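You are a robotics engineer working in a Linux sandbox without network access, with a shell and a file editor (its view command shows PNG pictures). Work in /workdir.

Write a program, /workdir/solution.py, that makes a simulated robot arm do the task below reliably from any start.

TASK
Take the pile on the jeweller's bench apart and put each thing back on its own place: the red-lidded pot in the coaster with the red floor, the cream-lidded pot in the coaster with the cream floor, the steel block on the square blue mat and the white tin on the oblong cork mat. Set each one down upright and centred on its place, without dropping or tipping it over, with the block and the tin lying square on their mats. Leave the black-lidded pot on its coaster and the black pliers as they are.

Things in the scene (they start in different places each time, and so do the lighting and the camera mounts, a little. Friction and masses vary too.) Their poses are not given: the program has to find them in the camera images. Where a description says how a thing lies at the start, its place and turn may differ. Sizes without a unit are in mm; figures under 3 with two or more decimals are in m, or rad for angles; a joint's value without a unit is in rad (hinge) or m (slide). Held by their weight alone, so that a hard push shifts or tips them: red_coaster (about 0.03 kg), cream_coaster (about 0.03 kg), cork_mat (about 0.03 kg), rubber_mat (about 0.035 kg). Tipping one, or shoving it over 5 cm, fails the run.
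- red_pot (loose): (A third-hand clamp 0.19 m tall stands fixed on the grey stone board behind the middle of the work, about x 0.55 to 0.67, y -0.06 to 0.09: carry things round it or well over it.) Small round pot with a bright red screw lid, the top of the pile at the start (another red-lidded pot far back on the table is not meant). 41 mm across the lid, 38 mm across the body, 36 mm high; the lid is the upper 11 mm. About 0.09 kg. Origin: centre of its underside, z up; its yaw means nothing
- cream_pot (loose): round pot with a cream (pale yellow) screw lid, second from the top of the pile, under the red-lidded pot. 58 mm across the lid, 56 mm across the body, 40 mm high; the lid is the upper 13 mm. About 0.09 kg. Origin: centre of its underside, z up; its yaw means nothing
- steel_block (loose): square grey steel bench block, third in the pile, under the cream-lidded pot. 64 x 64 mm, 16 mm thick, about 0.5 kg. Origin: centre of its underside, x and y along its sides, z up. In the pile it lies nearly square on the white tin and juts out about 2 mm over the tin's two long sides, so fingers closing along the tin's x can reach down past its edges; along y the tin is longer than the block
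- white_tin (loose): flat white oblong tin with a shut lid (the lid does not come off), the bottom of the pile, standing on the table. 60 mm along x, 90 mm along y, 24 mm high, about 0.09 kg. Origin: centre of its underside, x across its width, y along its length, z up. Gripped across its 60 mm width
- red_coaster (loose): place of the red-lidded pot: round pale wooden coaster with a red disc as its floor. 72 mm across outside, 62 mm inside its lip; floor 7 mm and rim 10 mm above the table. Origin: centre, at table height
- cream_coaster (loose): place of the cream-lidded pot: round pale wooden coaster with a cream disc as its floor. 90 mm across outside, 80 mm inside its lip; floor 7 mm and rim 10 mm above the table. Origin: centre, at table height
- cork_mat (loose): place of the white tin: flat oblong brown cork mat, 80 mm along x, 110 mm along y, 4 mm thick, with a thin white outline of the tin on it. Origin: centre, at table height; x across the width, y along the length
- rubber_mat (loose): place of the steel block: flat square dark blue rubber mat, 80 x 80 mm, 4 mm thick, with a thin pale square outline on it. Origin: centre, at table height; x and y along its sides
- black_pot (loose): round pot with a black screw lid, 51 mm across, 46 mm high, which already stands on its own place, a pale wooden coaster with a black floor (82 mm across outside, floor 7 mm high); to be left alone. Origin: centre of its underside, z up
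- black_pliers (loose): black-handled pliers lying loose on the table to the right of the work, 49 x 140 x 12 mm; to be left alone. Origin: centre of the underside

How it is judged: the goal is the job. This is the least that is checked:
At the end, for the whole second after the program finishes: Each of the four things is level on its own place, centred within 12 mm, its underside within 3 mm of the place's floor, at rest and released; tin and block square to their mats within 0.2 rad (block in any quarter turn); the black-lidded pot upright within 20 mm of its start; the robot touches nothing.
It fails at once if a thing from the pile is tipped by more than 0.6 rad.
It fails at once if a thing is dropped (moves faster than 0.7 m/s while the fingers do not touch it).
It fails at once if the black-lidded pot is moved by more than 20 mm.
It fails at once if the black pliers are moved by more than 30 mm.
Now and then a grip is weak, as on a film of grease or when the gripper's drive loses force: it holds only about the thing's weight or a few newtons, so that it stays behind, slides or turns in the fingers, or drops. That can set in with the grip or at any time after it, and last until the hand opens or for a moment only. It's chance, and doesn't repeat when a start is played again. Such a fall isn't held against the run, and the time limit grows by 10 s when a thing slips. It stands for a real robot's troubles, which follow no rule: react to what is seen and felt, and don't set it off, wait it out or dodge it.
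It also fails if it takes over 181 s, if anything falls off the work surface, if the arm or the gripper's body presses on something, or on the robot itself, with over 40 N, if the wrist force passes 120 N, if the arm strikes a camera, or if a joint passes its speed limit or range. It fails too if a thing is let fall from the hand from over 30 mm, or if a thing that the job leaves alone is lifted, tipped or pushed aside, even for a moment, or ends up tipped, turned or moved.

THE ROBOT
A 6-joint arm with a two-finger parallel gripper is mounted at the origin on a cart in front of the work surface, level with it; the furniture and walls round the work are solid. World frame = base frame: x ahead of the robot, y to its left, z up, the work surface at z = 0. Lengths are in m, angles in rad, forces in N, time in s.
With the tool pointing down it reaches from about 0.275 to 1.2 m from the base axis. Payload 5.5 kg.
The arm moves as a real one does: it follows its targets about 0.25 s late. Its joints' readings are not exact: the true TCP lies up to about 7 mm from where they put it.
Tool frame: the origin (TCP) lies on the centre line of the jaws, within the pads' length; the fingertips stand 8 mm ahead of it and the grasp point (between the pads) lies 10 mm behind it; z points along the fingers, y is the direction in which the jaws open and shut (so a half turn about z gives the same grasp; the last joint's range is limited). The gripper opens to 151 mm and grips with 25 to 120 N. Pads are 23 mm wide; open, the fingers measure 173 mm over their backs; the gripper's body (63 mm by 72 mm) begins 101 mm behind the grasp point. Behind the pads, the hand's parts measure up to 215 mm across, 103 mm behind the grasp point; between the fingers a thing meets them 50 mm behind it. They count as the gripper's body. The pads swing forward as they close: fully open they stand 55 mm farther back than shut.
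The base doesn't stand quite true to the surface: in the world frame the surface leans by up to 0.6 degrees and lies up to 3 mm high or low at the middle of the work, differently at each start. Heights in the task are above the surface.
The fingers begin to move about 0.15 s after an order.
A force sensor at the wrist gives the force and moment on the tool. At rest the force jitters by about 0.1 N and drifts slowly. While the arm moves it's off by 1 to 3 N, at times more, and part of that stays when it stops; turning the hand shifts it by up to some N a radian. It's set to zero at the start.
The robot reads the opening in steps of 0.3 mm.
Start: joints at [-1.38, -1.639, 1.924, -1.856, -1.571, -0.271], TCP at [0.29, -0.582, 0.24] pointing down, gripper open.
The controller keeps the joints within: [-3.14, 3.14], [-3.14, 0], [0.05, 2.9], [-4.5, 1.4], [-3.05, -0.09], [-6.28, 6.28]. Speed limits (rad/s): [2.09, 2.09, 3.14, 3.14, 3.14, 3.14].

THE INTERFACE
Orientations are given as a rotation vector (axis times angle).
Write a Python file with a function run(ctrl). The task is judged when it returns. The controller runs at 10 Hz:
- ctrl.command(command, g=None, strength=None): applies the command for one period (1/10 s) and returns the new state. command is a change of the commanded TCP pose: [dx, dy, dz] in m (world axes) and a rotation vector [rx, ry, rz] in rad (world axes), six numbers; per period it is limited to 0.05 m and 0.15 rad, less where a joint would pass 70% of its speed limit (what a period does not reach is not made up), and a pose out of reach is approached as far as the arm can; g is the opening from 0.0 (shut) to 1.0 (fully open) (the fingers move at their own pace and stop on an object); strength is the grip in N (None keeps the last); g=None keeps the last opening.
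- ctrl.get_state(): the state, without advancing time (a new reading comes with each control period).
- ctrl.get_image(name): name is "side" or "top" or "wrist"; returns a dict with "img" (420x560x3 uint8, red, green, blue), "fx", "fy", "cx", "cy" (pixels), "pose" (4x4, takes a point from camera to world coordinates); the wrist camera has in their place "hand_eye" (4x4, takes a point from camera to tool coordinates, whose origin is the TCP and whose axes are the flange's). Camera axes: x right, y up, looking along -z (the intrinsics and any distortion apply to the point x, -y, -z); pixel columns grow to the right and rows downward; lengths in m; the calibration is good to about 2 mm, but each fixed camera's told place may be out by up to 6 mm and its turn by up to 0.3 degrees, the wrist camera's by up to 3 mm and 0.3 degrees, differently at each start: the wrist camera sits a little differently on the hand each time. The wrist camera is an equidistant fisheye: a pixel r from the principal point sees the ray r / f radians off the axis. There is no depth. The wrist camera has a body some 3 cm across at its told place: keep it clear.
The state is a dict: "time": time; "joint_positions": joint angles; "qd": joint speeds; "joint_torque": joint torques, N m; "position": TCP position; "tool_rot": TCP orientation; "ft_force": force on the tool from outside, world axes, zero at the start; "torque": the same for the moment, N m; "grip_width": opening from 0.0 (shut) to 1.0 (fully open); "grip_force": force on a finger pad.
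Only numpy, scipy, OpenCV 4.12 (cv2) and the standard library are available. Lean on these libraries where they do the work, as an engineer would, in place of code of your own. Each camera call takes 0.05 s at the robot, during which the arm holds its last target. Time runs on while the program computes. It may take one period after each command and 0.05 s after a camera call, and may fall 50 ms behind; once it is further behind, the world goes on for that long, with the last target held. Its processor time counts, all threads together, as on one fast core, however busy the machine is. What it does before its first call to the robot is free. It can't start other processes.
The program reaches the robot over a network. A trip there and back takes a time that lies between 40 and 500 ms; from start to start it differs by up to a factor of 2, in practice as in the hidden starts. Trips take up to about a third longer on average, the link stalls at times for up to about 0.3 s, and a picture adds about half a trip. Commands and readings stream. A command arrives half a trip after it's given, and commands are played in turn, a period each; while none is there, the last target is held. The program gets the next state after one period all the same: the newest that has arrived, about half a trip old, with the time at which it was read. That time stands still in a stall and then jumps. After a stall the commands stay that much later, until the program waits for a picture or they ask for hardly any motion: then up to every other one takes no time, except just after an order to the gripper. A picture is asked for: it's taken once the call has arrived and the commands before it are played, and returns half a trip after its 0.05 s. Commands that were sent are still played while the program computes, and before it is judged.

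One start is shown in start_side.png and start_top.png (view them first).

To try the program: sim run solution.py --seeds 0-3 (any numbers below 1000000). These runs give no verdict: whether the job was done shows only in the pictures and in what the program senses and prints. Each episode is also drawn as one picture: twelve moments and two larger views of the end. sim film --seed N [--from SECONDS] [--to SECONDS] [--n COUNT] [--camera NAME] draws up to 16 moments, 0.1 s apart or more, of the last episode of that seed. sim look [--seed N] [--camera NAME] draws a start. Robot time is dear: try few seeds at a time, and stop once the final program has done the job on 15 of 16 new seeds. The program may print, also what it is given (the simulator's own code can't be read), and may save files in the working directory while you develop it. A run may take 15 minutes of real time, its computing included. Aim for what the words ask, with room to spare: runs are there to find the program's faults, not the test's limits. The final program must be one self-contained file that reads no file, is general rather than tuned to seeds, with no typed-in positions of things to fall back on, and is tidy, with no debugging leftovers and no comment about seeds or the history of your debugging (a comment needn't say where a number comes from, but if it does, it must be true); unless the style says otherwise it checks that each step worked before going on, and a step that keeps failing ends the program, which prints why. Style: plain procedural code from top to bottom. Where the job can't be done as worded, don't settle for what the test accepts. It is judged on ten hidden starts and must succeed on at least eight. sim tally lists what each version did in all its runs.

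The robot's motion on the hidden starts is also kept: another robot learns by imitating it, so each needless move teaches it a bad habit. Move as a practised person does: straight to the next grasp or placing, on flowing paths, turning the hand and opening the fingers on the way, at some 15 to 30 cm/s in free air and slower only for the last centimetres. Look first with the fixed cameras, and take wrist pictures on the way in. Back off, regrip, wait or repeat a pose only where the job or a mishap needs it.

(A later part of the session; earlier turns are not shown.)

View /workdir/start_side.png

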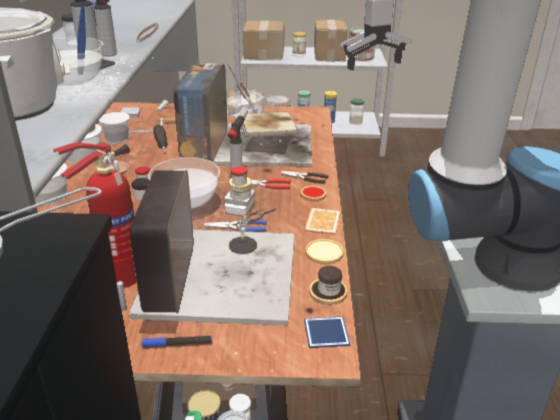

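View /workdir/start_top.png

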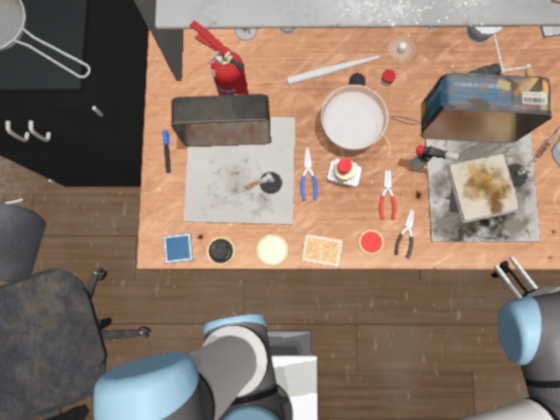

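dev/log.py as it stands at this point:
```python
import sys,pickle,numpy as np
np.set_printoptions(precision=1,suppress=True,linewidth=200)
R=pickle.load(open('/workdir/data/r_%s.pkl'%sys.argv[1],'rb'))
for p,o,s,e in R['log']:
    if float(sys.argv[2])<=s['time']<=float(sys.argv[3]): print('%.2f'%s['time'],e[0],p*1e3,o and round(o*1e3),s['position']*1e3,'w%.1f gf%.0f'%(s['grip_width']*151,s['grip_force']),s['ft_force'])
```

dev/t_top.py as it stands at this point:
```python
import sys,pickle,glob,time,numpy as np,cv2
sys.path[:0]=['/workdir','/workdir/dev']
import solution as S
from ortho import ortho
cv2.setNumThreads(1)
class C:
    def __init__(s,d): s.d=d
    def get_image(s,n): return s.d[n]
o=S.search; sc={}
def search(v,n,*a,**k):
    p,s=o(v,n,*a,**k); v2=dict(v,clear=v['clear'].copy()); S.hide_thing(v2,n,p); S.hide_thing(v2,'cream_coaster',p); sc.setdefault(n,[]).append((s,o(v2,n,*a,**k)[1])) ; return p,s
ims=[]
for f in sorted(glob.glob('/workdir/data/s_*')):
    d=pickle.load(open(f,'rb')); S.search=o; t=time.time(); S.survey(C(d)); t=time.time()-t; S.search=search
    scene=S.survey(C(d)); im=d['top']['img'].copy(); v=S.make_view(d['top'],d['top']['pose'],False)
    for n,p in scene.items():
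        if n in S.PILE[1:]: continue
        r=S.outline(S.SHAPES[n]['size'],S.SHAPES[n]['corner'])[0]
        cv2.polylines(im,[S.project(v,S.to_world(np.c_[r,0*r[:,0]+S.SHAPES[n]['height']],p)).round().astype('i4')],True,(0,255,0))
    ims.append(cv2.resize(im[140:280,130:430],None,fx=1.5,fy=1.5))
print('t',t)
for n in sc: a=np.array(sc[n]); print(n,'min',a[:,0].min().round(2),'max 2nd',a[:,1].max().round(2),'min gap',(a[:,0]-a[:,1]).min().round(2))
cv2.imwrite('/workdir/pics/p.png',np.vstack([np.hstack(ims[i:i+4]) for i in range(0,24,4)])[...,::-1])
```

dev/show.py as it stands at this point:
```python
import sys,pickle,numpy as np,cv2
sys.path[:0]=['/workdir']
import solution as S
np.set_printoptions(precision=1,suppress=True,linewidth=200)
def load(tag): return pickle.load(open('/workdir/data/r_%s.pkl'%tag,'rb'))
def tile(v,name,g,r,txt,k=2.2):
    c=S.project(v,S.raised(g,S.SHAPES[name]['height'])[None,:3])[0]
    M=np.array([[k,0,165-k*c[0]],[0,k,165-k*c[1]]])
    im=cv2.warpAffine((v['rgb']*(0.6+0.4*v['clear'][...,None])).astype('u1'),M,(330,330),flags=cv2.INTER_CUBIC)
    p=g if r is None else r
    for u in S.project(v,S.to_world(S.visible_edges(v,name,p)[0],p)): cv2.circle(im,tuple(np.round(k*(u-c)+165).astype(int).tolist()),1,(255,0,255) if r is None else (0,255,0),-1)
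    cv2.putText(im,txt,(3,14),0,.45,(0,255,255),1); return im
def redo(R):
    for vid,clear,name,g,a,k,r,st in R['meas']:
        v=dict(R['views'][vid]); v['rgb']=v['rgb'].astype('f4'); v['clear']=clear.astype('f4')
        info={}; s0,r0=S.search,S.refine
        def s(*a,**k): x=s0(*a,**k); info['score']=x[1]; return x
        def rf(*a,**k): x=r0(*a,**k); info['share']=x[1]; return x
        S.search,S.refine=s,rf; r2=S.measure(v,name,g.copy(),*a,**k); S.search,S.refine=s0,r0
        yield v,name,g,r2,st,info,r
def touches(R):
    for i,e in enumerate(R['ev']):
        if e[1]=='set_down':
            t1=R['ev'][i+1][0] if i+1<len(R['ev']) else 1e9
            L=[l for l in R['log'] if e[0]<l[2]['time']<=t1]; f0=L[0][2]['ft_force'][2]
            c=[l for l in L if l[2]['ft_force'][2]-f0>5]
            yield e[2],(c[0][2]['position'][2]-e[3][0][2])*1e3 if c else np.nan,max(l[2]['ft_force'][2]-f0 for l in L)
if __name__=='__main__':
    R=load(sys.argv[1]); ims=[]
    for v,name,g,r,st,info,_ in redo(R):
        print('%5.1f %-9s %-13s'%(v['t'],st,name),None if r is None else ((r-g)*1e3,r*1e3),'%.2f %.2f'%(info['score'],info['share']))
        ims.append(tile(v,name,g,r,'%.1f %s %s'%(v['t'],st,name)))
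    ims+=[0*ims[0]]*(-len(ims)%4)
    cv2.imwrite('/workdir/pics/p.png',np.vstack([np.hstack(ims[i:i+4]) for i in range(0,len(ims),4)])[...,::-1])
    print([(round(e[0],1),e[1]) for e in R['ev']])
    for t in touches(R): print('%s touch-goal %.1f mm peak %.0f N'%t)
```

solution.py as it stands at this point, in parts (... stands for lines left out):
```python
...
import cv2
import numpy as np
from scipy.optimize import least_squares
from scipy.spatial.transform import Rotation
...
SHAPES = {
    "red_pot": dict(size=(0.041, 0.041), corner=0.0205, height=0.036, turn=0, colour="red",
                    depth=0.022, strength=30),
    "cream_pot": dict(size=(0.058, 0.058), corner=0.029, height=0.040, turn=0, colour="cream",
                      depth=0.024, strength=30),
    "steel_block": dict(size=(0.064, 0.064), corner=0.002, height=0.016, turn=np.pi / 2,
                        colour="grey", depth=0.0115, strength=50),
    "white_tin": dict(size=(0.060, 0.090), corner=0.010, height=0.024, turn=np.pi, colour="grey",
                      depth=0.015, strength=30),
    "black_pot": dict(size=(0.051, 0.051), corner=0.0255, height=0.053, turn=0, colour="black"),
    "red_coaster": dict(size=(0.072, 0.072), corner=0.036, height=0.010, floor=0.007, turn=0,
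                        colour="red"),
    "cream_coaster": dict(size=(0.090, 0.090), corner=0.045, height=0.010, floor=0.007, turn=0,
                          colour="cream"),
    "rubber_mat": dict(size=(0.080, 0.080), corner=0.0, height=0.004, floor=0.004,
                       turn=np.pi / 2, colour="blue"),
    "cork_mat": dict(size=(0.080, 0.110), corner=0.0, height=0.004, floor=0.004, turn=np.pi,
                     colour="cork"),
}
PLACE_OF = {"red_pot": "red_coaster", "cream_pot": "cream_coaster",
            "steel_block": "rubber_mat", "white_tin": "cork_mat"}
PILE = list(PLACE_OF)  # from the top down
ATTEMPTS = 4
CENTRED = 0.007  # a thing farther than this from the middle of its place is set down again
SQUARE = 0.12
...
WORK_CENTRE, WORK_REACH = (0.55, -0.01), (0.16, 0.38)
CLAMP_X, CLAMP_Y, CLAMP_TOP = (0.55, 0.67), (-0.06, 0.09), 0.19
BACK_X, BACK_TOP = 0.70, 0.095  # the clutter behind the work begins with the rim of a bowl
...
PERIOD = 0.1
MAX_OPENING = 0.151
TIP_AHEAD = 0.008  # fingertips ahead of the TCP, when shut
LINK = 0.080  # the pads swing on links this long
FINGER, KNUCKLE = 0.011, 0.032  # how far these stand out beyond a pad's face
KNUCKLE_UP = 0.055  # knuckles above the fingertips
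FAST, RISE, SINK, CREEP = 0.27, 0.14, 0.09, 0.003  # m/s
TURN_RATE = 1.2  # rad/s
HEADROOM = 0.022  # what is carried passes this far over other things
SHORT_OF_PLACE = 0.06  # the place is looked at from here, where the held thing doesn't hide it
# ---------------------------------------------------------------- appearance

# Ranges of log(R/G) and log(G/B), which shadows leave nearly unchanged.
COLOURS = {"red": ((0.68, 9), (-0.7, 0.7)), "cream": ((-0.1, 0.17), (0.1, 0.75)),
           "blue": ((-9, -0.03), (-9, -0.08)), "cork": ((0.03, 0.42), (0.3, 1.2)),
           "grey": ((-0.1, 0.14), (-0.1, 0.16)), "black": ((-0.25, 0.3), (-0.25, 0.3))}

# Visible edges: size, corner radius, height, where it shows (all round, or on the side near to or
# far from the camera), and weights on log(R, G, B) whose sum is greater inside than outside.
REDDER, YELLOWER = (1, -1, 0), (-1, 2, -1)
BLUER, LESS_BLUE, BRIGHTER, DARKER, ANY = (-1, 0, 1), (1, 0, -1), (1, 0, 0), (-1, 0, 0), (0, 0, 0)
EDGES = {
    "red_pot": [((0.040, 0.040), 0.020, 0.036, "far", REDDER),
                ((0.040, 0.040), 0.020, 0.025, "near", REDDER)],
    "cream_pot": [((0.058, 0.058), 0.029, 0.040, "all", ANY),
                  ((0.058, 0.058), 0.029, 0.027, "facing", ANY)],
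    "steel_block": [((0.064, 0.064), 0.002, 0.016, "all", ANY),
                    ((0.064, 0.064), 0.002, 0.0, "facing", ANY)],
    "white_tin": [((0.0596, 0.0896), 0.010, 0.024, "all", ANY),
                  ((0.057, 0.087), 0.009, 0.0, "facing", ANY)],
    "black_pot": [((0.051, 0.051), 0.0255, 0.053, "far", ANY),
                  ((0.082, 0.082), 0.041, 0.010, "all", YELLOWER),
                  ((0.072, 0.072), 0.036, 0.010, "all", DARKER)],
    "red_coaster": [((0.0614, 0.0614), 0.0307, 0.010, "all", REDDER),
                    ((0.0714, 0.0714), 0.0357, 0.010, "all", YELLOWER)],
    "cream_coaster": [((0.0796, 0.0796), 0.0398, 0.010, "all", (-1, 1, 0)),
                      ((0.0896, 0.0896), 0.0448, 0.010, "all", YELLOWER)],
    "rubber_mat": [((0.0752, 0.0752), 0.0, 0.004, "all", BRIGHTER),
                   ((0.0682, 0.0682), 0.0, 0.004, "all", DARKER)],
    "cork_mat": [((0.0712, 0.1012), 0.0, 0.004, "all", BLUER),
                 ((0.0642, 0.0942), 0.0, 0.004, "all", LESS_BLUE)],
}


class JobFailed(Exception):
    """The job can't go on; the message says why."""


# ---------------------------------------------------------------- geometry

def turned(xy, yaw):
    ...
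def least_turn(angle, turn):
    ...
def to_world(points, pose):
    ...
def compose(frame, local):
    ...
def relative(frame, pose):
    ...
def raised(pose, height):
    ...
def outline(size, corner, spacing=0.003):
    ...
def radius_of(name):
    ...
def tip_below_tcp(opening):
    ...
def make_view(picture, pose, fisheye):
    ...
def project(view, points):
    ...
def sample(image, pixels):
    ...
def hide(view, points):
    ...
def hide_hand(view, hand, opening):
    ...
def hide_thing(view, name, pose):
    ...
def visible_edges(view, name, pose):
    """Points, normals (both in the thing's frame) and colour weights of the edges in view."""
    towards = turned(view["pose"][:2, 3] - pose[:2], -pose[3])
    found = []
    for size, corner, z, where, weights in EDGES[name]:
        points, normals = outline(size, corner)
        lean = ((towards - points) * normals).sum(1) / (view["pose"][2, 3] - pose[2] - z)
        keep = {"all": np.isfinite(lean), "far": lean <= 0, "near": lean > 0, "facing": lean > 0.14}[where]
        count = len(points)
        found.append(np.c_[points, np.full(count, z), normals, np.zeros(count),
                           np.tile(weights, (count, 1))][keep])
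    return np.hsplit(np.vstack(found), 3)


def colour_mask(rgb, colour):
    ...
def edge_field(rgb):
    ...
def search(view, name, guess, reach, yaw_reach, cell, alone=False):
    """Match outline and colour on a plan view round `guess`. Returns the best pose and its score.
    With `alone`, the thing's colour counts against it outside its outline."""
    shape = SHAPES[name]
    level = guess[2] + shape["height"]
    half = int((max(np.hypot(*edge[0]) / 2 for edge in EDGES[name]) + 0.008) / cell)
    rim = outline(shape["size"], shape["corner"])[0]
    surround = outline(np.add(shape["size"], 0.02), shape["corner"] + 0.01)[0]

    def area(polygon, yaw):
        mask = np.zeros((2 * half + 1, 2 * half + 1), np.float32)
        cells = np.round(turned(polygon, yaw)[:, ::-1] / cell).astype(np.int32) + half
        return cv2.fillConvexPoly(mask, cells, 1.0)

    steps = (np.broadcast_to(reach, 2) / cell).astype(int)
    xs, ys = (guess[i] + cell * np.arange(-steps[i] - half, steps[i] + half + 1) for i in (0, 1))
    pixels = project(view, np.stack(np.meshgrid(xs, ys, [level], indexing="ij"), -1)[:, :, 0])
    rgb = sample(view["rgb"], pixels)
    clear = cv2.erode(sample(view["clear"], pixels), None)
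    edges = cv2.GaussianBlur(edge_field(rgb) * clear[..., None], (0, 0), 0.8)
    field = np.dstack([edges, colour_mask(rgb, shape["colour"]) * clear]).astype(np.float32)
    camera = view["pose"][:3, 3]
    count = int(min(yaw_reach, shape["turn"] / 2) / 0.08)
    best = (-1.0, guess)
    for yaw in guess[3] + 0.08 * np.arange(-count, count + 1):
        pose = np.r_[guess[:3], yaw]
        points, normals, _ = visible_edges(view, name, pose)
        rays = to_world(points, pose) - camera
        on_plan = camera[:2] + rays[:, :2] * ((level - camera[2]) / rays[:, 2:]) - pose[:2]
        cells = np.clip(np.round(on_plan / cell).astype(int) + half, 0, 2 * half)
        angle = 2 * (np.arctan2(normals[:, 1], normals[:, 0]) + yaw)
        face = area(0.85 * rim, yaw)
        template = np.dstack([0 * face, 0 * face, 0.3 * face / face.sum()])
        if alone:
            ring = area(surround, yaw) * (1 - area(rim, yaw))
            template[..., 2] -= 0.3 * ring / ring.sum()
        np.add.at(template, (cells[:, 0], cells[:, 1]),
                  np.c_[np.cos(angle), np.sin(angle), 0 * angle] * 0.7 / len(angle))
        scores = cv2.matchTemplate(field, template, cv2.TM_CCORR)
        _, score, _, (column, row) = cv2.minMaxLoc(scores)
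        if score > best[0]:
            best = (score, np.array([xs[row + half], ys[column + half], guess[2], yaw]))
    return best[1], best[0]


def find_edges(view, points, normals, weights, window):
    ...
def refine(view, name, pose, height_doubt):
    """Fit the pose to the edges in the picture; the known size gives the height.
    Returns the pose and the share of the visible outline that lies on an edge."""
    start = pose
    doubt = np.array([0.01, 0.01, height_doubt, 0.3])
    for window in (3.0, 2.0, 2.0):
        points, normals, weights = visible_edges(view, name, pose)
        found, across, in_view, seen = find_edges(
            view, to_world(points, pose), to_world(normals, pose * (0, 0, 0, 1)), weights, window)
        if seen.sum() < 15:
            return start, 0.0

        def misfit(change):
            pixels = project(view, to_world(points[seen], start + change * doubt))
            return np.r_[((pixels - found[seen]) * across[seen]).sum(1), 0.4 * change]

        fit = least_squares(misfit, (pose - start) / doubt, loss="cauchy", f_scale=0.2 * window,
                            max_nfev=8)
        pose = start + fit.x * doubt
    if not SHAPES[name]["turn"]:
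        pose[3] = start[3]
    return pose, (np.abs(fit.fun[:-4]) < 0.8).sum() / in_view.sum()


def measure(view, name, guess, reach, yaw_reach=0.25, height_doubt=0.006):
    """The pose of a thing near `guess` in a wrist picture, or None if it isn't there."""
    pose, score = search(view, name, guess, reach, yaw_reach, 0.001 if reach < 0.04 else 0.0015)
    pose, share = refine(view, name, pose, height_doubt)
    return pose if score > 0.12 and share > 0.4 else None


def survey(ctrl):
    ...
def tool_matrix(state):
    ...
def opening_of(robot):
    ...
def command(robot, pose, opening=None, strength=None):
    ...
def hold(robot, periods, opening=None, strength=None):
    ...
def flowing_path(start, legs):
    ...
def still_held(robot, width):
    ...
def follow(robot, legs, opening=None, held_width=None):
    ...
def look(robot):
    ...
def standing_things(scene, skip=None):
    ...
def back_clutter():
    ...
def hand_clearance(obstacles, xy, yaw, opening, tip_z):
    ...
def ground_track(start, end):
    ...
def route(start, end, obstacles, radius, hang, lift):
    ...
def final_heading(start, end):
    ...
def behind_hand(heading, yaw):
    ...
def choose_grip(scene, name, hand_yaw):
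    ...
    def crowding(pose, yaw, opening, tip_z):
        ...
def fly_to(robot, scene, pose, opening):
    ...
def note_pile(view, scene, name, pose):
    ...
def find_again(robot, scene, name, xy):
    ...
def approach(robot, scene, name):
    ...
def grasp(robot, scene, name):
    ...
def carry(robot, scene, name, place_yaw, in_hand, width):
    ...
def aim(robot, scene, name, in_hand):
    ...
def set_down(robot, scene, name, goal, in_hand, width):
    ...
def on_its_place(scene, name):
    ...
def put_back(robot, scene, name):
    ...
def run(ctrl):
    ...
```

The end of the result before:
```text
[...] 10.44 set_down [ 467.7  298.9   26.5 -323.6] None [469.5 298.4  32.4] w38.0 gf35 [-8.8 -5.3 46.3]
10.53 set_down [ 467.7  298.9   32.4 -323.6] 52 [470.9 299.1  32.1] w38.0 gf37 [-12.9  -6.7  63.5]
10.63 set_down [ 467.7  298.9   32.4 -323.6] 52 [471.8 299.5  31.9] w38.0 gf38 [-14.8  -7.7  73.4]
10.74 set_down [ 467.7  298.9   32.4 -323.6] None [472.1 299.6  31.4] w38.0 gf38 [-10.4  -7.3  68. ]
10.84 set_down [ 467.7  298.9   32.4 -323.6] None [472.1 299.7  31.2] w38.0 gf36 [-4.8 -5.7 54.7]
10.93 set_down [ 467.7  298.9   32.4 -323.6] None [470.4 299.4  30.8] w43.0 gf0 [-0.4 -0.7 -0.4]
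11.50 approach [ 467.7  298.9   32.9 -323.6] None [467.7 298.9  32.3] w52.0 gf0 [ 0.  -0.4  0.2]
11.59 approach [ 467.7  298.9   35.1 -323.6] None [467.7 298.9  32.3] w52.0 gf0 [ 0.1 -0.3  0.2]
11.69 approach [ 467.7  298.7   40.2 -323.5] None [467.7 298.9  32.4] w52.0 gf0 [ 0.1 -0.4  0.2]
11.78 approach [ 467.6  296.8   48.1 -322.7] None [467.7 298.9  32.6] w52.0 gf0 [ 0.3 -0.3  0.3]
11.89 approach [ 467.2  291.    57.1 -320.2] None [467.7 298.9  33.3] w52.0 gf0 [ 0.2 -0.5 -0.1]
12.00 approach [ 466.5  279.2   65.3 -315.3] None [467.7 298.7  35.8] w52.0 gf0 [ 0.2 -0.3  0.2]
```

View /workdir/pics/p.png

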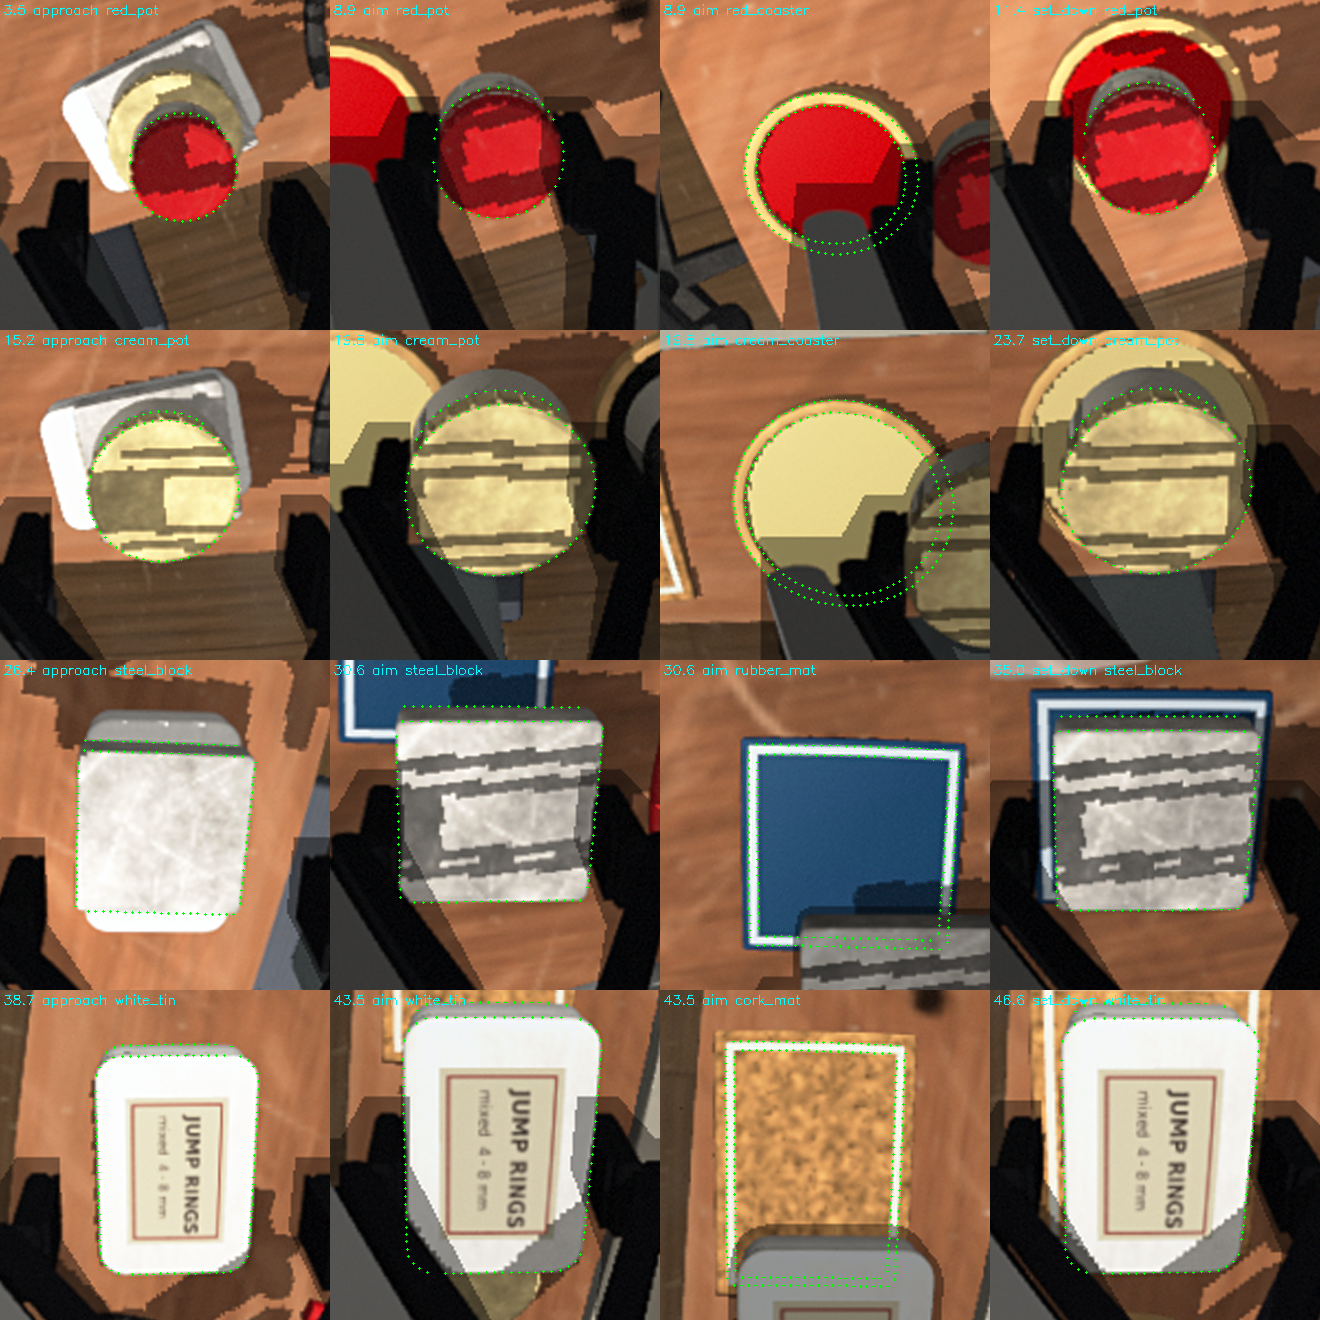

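```bash
cd /workdir; cat > dev/z.py <<'E'
import sys,pickle,numpy as np,cv2
ims=[]
for a in sys.argv[1:]:
    t,i=a.split(':'); v=pickle.load(open('/workdir/data/r_%s.pkl'%t,'rb'))['views'][int(i)]
    im=cv2.resize((255*(v['rgb'][140:290,235:375]/255.)**.7).astype('u1'),None,fx=4,fy=4,interpolation=cv2.INTER_CUBIC); cv2.putText(im,a+' %.1f'%v['t'],(3,14),0,.5,(0,255,255),1); ims.append(im)
ims+=[0*ims[0]]*(-len(ims)%3)
cv2.imwrite('/workdir/pics/p.png',np.vstack([np.hstack(ims[i:i+3]) for i in range(0,len(ims),3)])[...,::-1])
E
python3 dev/z.py 8595513831:{3,4,5} 8595473272:{0,1,2} 8595603702:{4,1,2}
```

View /workdir/pics/p.png

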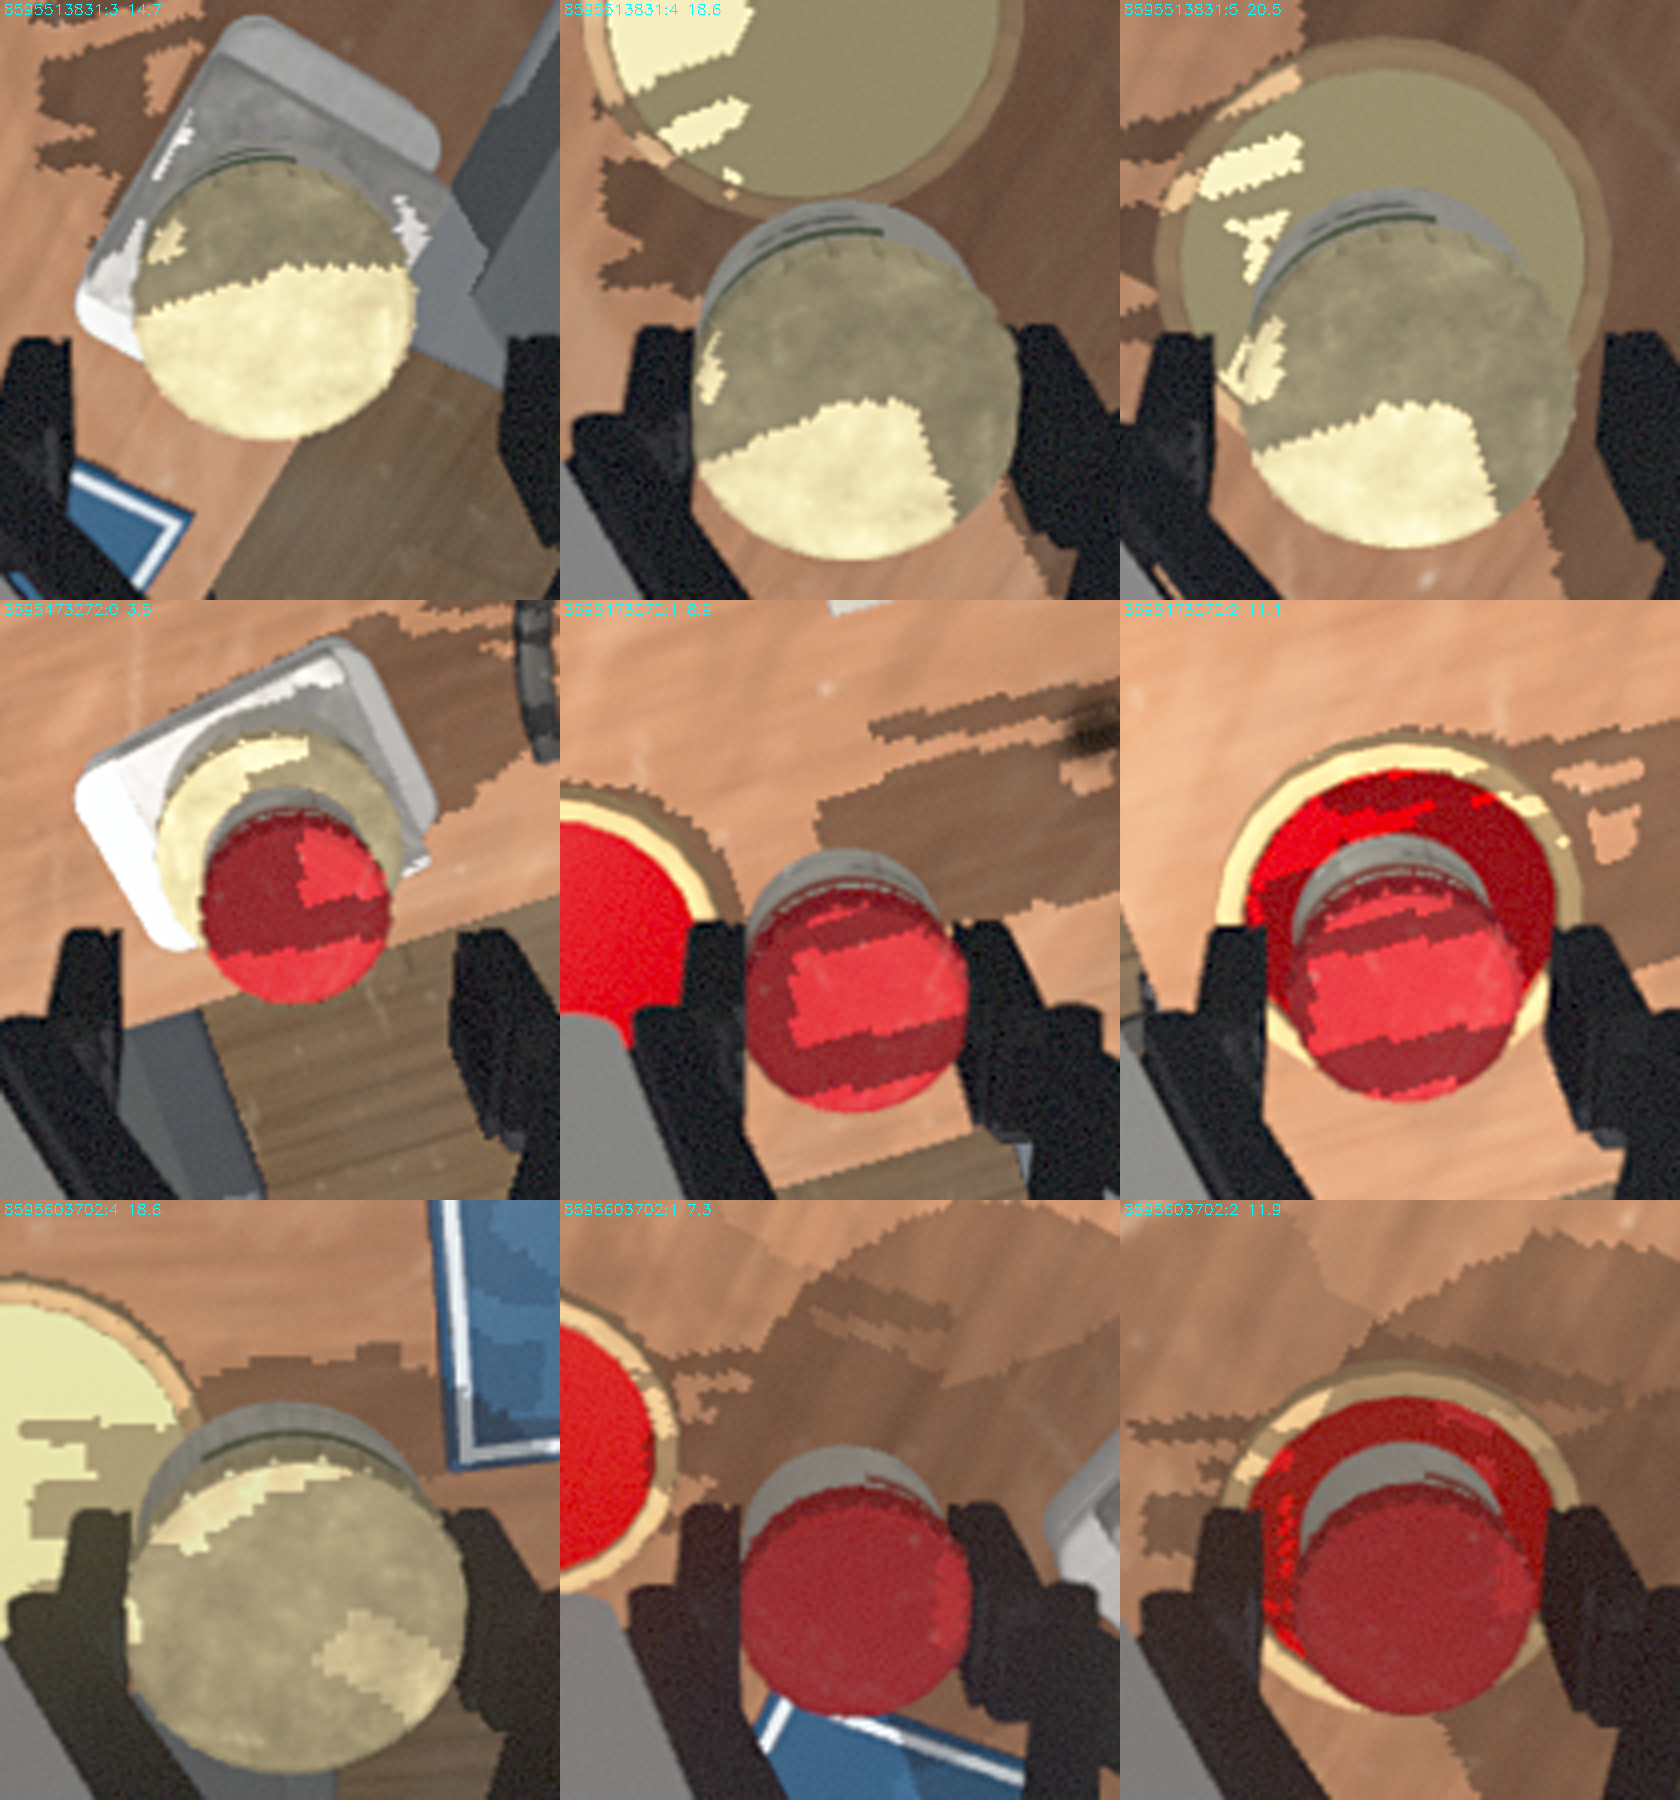

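```bash
cd /workdir; python3 - <<'E'
s=open('solution.py').read()
def rep(a,b):
    global s
    assert s.count(a)==1,(a,s.count(a)); s=s.replace(a,b)
a=s.index('# Visible edges:'); b=s.index('class JobFailed')
s=s[:a]+'''# Which part of an outline shows, by how far the line of sight leans towards its outside.
ALL, FAR, NEAR, FLANK, FACING = (-9, 9), (-9, 0), (0, 9), (0, 0.1), (0.14, 9)
# Weights on R, G and B whose sum is greater inside an edge than outside; ANY takes any contrast.
REDDER, GREENER, YELLOWER, BLUER = (1, -1, 0), (-1, 1, 0), (-1, 2, -1), (-1, 0, 1)
LESS_BLUE, BRIGHTER, DARKER, ANY = (1, 0, -1), (1, 0, 0), (-1, 0, 0), (0, 0, 0)
# Edges as they appear: width, length, corner radius (all mm), height (mm), part, contrast.
# A lid's near edge is left out, because the stripe of the pot's label runs just beside it.
EDGES = {
    "red_pot": [(40, 40, 20, 36, FAR, REDDER), (40, 40, 20, 25, FLANK, REDDER),
                (38, 38, 19, 0, FACING, BLUER)],
    "cream_pot": [(58, 58, 29, 40, FAR, YELLOWER), (58, 58, 29, 27, FLANK, YELLOWER),
                  (56, 56, 28, 0, FACING, BLUER)],
    "steel_block": [(64, 64, 2, 16, ALL, ANY), (64, 64, 2, 0, FACING, ANY)],
    "white_tin": [(59.6, 89.6, 10, 24, ALL, ANY), (57, 87, 9, 0, FACING, ANY)],
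    "black_pot": [(51, 51, 25.5, 53, FAR, ANY), (82, 82, 41, 10, ALL, YELLOWER),
                  (72, 72, 36, 10, ALL, DARKER)],
    "red_coaster": [(62, 62, 31, 7, FAR, REDDER), (62, 62, 31, 10, NEAR, REDDER),
                    (72, 72, 36, 10, FAR, YELLOWER), (72, 72, 36, 0, NEAR, YELLOWER)],
    "cream_coaster": [(80, 80, 40, 7, FAR, GREENER), (80, 80, 40, 10, NEAR, GREENER),
                      (90, 90, 45, 10, FAR, YELLOWER), (90, 90, 45, 0, NEAR, YELLOWER)],
    "rubber_mat": [(75.2, 75.2, 0, 4, ALL, BRIGHTER), (68.2, 68.2, 0, 4, ALL, DARKER)],
    "cork_mat": [(71.2, 101.2, 0, 4, ALL, BLUER), (64.2, 94.2, 0, 4, ALL, LESS_BLUE)],
}


'''+s[b:]
rep('''    for size, corner, z, where, weights in EDGES[name]:
        points, normals = outline(size, corner)
''','''    for *millimetres, (least, most), weights in EDGES[name]:
        width, length, corner, z = np.array(millimetres) / 1000
        points, normals = outline((width, length), corner)
''')
rep('''        keep = {"all": np.isfinite(lean), "far": lean <= 0, "near": lean > 0, "facing": lean > 0.14}[where]
''','''        keep = (least < lean) & (lean <= most)
''')
rep("half = int((max(np.hypot(*edge[0]) / 2 for edge in EDGES[name]) + 0.008) / cell)","half = int((radius_of(name) + 0.018) / cell)")
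rep('''    pose, share = refine(view, name, pose, height_doubt)
    return pose if''','''    pose, share = max((refine(view, name, start, height_doubt) for start in (guess, pose)),
                      key=lambda fit: fit[1])
    return pose if''')
rep("    start = pose\n","    start = pose.copy()\n")
open('solution.py','w').write(s)
t=open('dev/show.py').read()
t=t.replace("info['share']=x[1]","info['share']=max(x[1],info.get('share',0))")
open('dev/show.py','w').write(t)
E
cat > dev/ev.py <<'E'
import sys,glob,numpy as np
sys.path[:0]=['/workdir','/workdir/dev']
import solution as S, show
under={'red_pot':80,'cream_pot':40,'steel_block':24,'white_tin':0}
rows={}
for f in sorted(glob.glob('/workdir/data/r_*.pkl')):
    tag=f[-14:-4]; R=show.load(tag); M=list(show.redo(R)); done=set(); print(tag)
    for i,e in enumerate(R['ev']):
        if e[1]!='set_down' or e[2] in done: continue
        n=e[2]; done.add(n)
        if sum(1 for q in R['ev'][:i] if q[1]=='grasp' and q[2]==n)>1: continue
        t1=R['ev'][i+1][0] if i+1<len(R['ev']) else 1e9
        L=[l for l in R['log'] if e[0]<l[2]['time']<=t1]; f0=L[0][2]['ft_force'][2]
        c=[l for l in L if l[2]['ft_force'][2]-f0>5]
        zc=c[0][2]['position'][2]*1e3 if c else np.nan
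        zg=[l for l in R['log'] if l[3]==('grasp',n)][-1 if sum(1 for q in R['ev'] if q[1]=='grasp' and q[2]==n)==1 else 0]
        zg=[l for l in R['log'] if l[3]==('grasp',n) and l[2]['time']<e[0]][-1][2]['position'][2]*1e3
        def get(st,nm):
            m=[m for m in M if m[4]==st and m[1]==nm]
            return (m[0][3]*1e3 if m and m[0][3] is not None else np.full(4,np.nan)),(m[0] if m else None)
        a,ma=get('approach',n); h,mh=get('aim',n); p,mp=get('aim',S.PLACE_OF[n]); k,mk=get('set_down',n)
        fl=S.SHAPES[S.PLACE_OF[n]]['floor']*1e3; ih=S.relative(mh[0]['hand'],h/1e3)*1e3
        e1=zc-(p[2]+fl-(a[2]-zg)); e2=zc-(p[2]+fl-ih[2])
        rows.setdefault(n,[]).append((e1,e2,k[2]-p[2]-fl,ih[0],ih[1]))
        print('  %-12s pile %5.1f place %5.1f | err nominal %5.1f  inhand %5.1f | in xy %5.1f %5.1f| final %s shares'%(n,a[2]-under[n],p[2],e1,e2,ih[0],ih[1],(k-p)[:3]-(0,0,fl)),['%.2f'%m[5]['share'] for m in (ma,mh,mp,mk) if m])
for n in rows: print(n,'mean',np.nanmean(rows[n],0),'sd',np.nanstd(rows[n],0))
E
python3 dev/ev.py
```

```text
8360880480
  red_pot      pile  -1.7 place   1.6 | err nominal   nan  inhand   nan | in xy   0.7   0.9| final [ 1.5 -1.  -3.8] shares ['0.89', '1.00', '1.00', '0.93']
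  cream_pot    pile   3.4 place   2.8 | err nominal   0.5  inhand  -2.9 | in xy  -1.7   1.0| final [ 0.5  0.3 -1.9] shares ['0.69', '1.00', '0.94', '0.82']
  steel_block  pile   3.7 place   2.5 | err nominal   1.3  inhand  -0.0 | in xy  -1.3   1.3| final [-0.   1.1  0.1] shares ['0.98', '1.00', '1.00', '0.98']
  white_tin    pile   3.1 place   2.1 | err nominal   1.1  inhand   1.8 | in xy  -0.3   1.8| final [2.  0.2 1.3] shares ['0.96', '0.95', '1.00', '0.97']
8595473272
  red_pot      pile  -5.8 place   1.1 | err nominal  -3.7  inhand   1.3 | in xy  -1.8  -1.6| final [0.  2.4 1.7] shares ['0.97', '1.00', '0.99', '0.81']
  cream_pot    pile  -0.2 place  -0.7 | err nominal   1.7  inhand  -0.8 | in xy  -0.3  -1.6| final [ 1.1 -0.9 -0.8] shares ['0.66', '1.00', '0.88', '0.75']
  steel_block  pile  -0.6 place   0.1 | err nominal   3.5  inhand   0.8 | in xy   1.0  -1.3| final [-0.5  0.3 -0.1] shares ['0.88', '1.00', '1.00', '0.89']
  white_tin    pile   0.3 place   1.1 | err nominal   1.7  inhand   1.4 | in xy   0.1  -1.1| final [ 0.9 -0.5  0.8] shares ['0.99', '0.98', '1.00', '0.97']
8595493699
  red_pot      pile  -0.9 place  -1.6 | err nominal   3.7  inhand  -2.9 | in xy  -1.1  -1.1| final [ 0.2 -0.5 -0.9] shares ['0.97', '1.00', '0.98', '0.91']
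  cream_pot    pile   2.2 place  -5.3 | err nominal   4.5  inhand   2.4 | in xy   1.6  -0.5| final [ 0.9 -0.7  2.6] shares ['0.73', '0.97', '0.95', '0.78']
  steel_block  pile   3.1 place  -1.5 | err nominal   2.0  inhand  -0.8 | in xy  -0.7  -1.1| final [-0.3  0.5 -0.4] shares ['0.77', '0.81', '1.00', '0.89']
  white_tin    pile   3.0 place  -1.8 | err nominal   2.9  inhand   1.6 | in xy  -0.4  -0.5| final [ 0.4 -0.1  1.9] shares ['0.85', '0.74', '1.00', '0.78']
8595513831
  red_pot      pile   2.0 place   2.4 | err nominal   0.2  inhand  -2.6 | in xy  -1.2  -1.5| final [ 1.3 -0.7  0.1] shares ['1.00', '1.00', '0.99', '0.85']
  cream_pot    pile   5.1 place   4.7 | err nominal   5.0  inhand   6.6 | in xy  -0.7  -1.1| final [ 1.8 -1.8 10.3] shares ['0.71', '0.55', '0.99', '0.49']
8595603702
  red_pot      pile  -0.3 place   1.3 | err nominal  -2.6  inhand  -3.3 | in xy  -1.2  -1.3| final [ 0.4 -1.2 -3.1] shares ['0.95', '1.00', '0.97', '0.88']
  cream_pot    pile   2.5 place   1.0 | err nominal   0.3  inhand  -1.1 | in xy  -1.2  -1.3| final [ 0.8 -1.7 -1. ] shares ['0.70', '1.00', '0.91', '0.80']
  steel_block  pile   5.5 place   2.3 | err nominal   2.4  inhand   1.6 | in xy   0.2  -0.6| final [-0.1 -0.5  0.4] shares ['0.98', '0.99', '1.00', '1.00']
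  white_tin    pile   4.8 place   2.2 | err nominal   1.6  inhand   1.1 | in xy   0.1  -0.5| final [ 0.9 -0.2  0.9] shares ['0.99', '0.95', '1.00', '0.95']
red_pot mean [-0.6 -1.9 -1.2 -0.9 -0.9] sd [2.9 1.8 2.  0.8 0.9]
cream_pot mean [ 2.4  0.8  1.9 -0.5 -0.7] sd [2.  3.4 4.5 1.2 0.9]
steel_block mean [ 2.3  0.4  0.  -0.2 -0.4] sd [0.8 0.9 0.3 0.9 1. ]
white_tin mean [ 1.8  1.4  1.2 -0.1 -0.1] sd [0.7 0.2 0.4 0.3 1.1]
```

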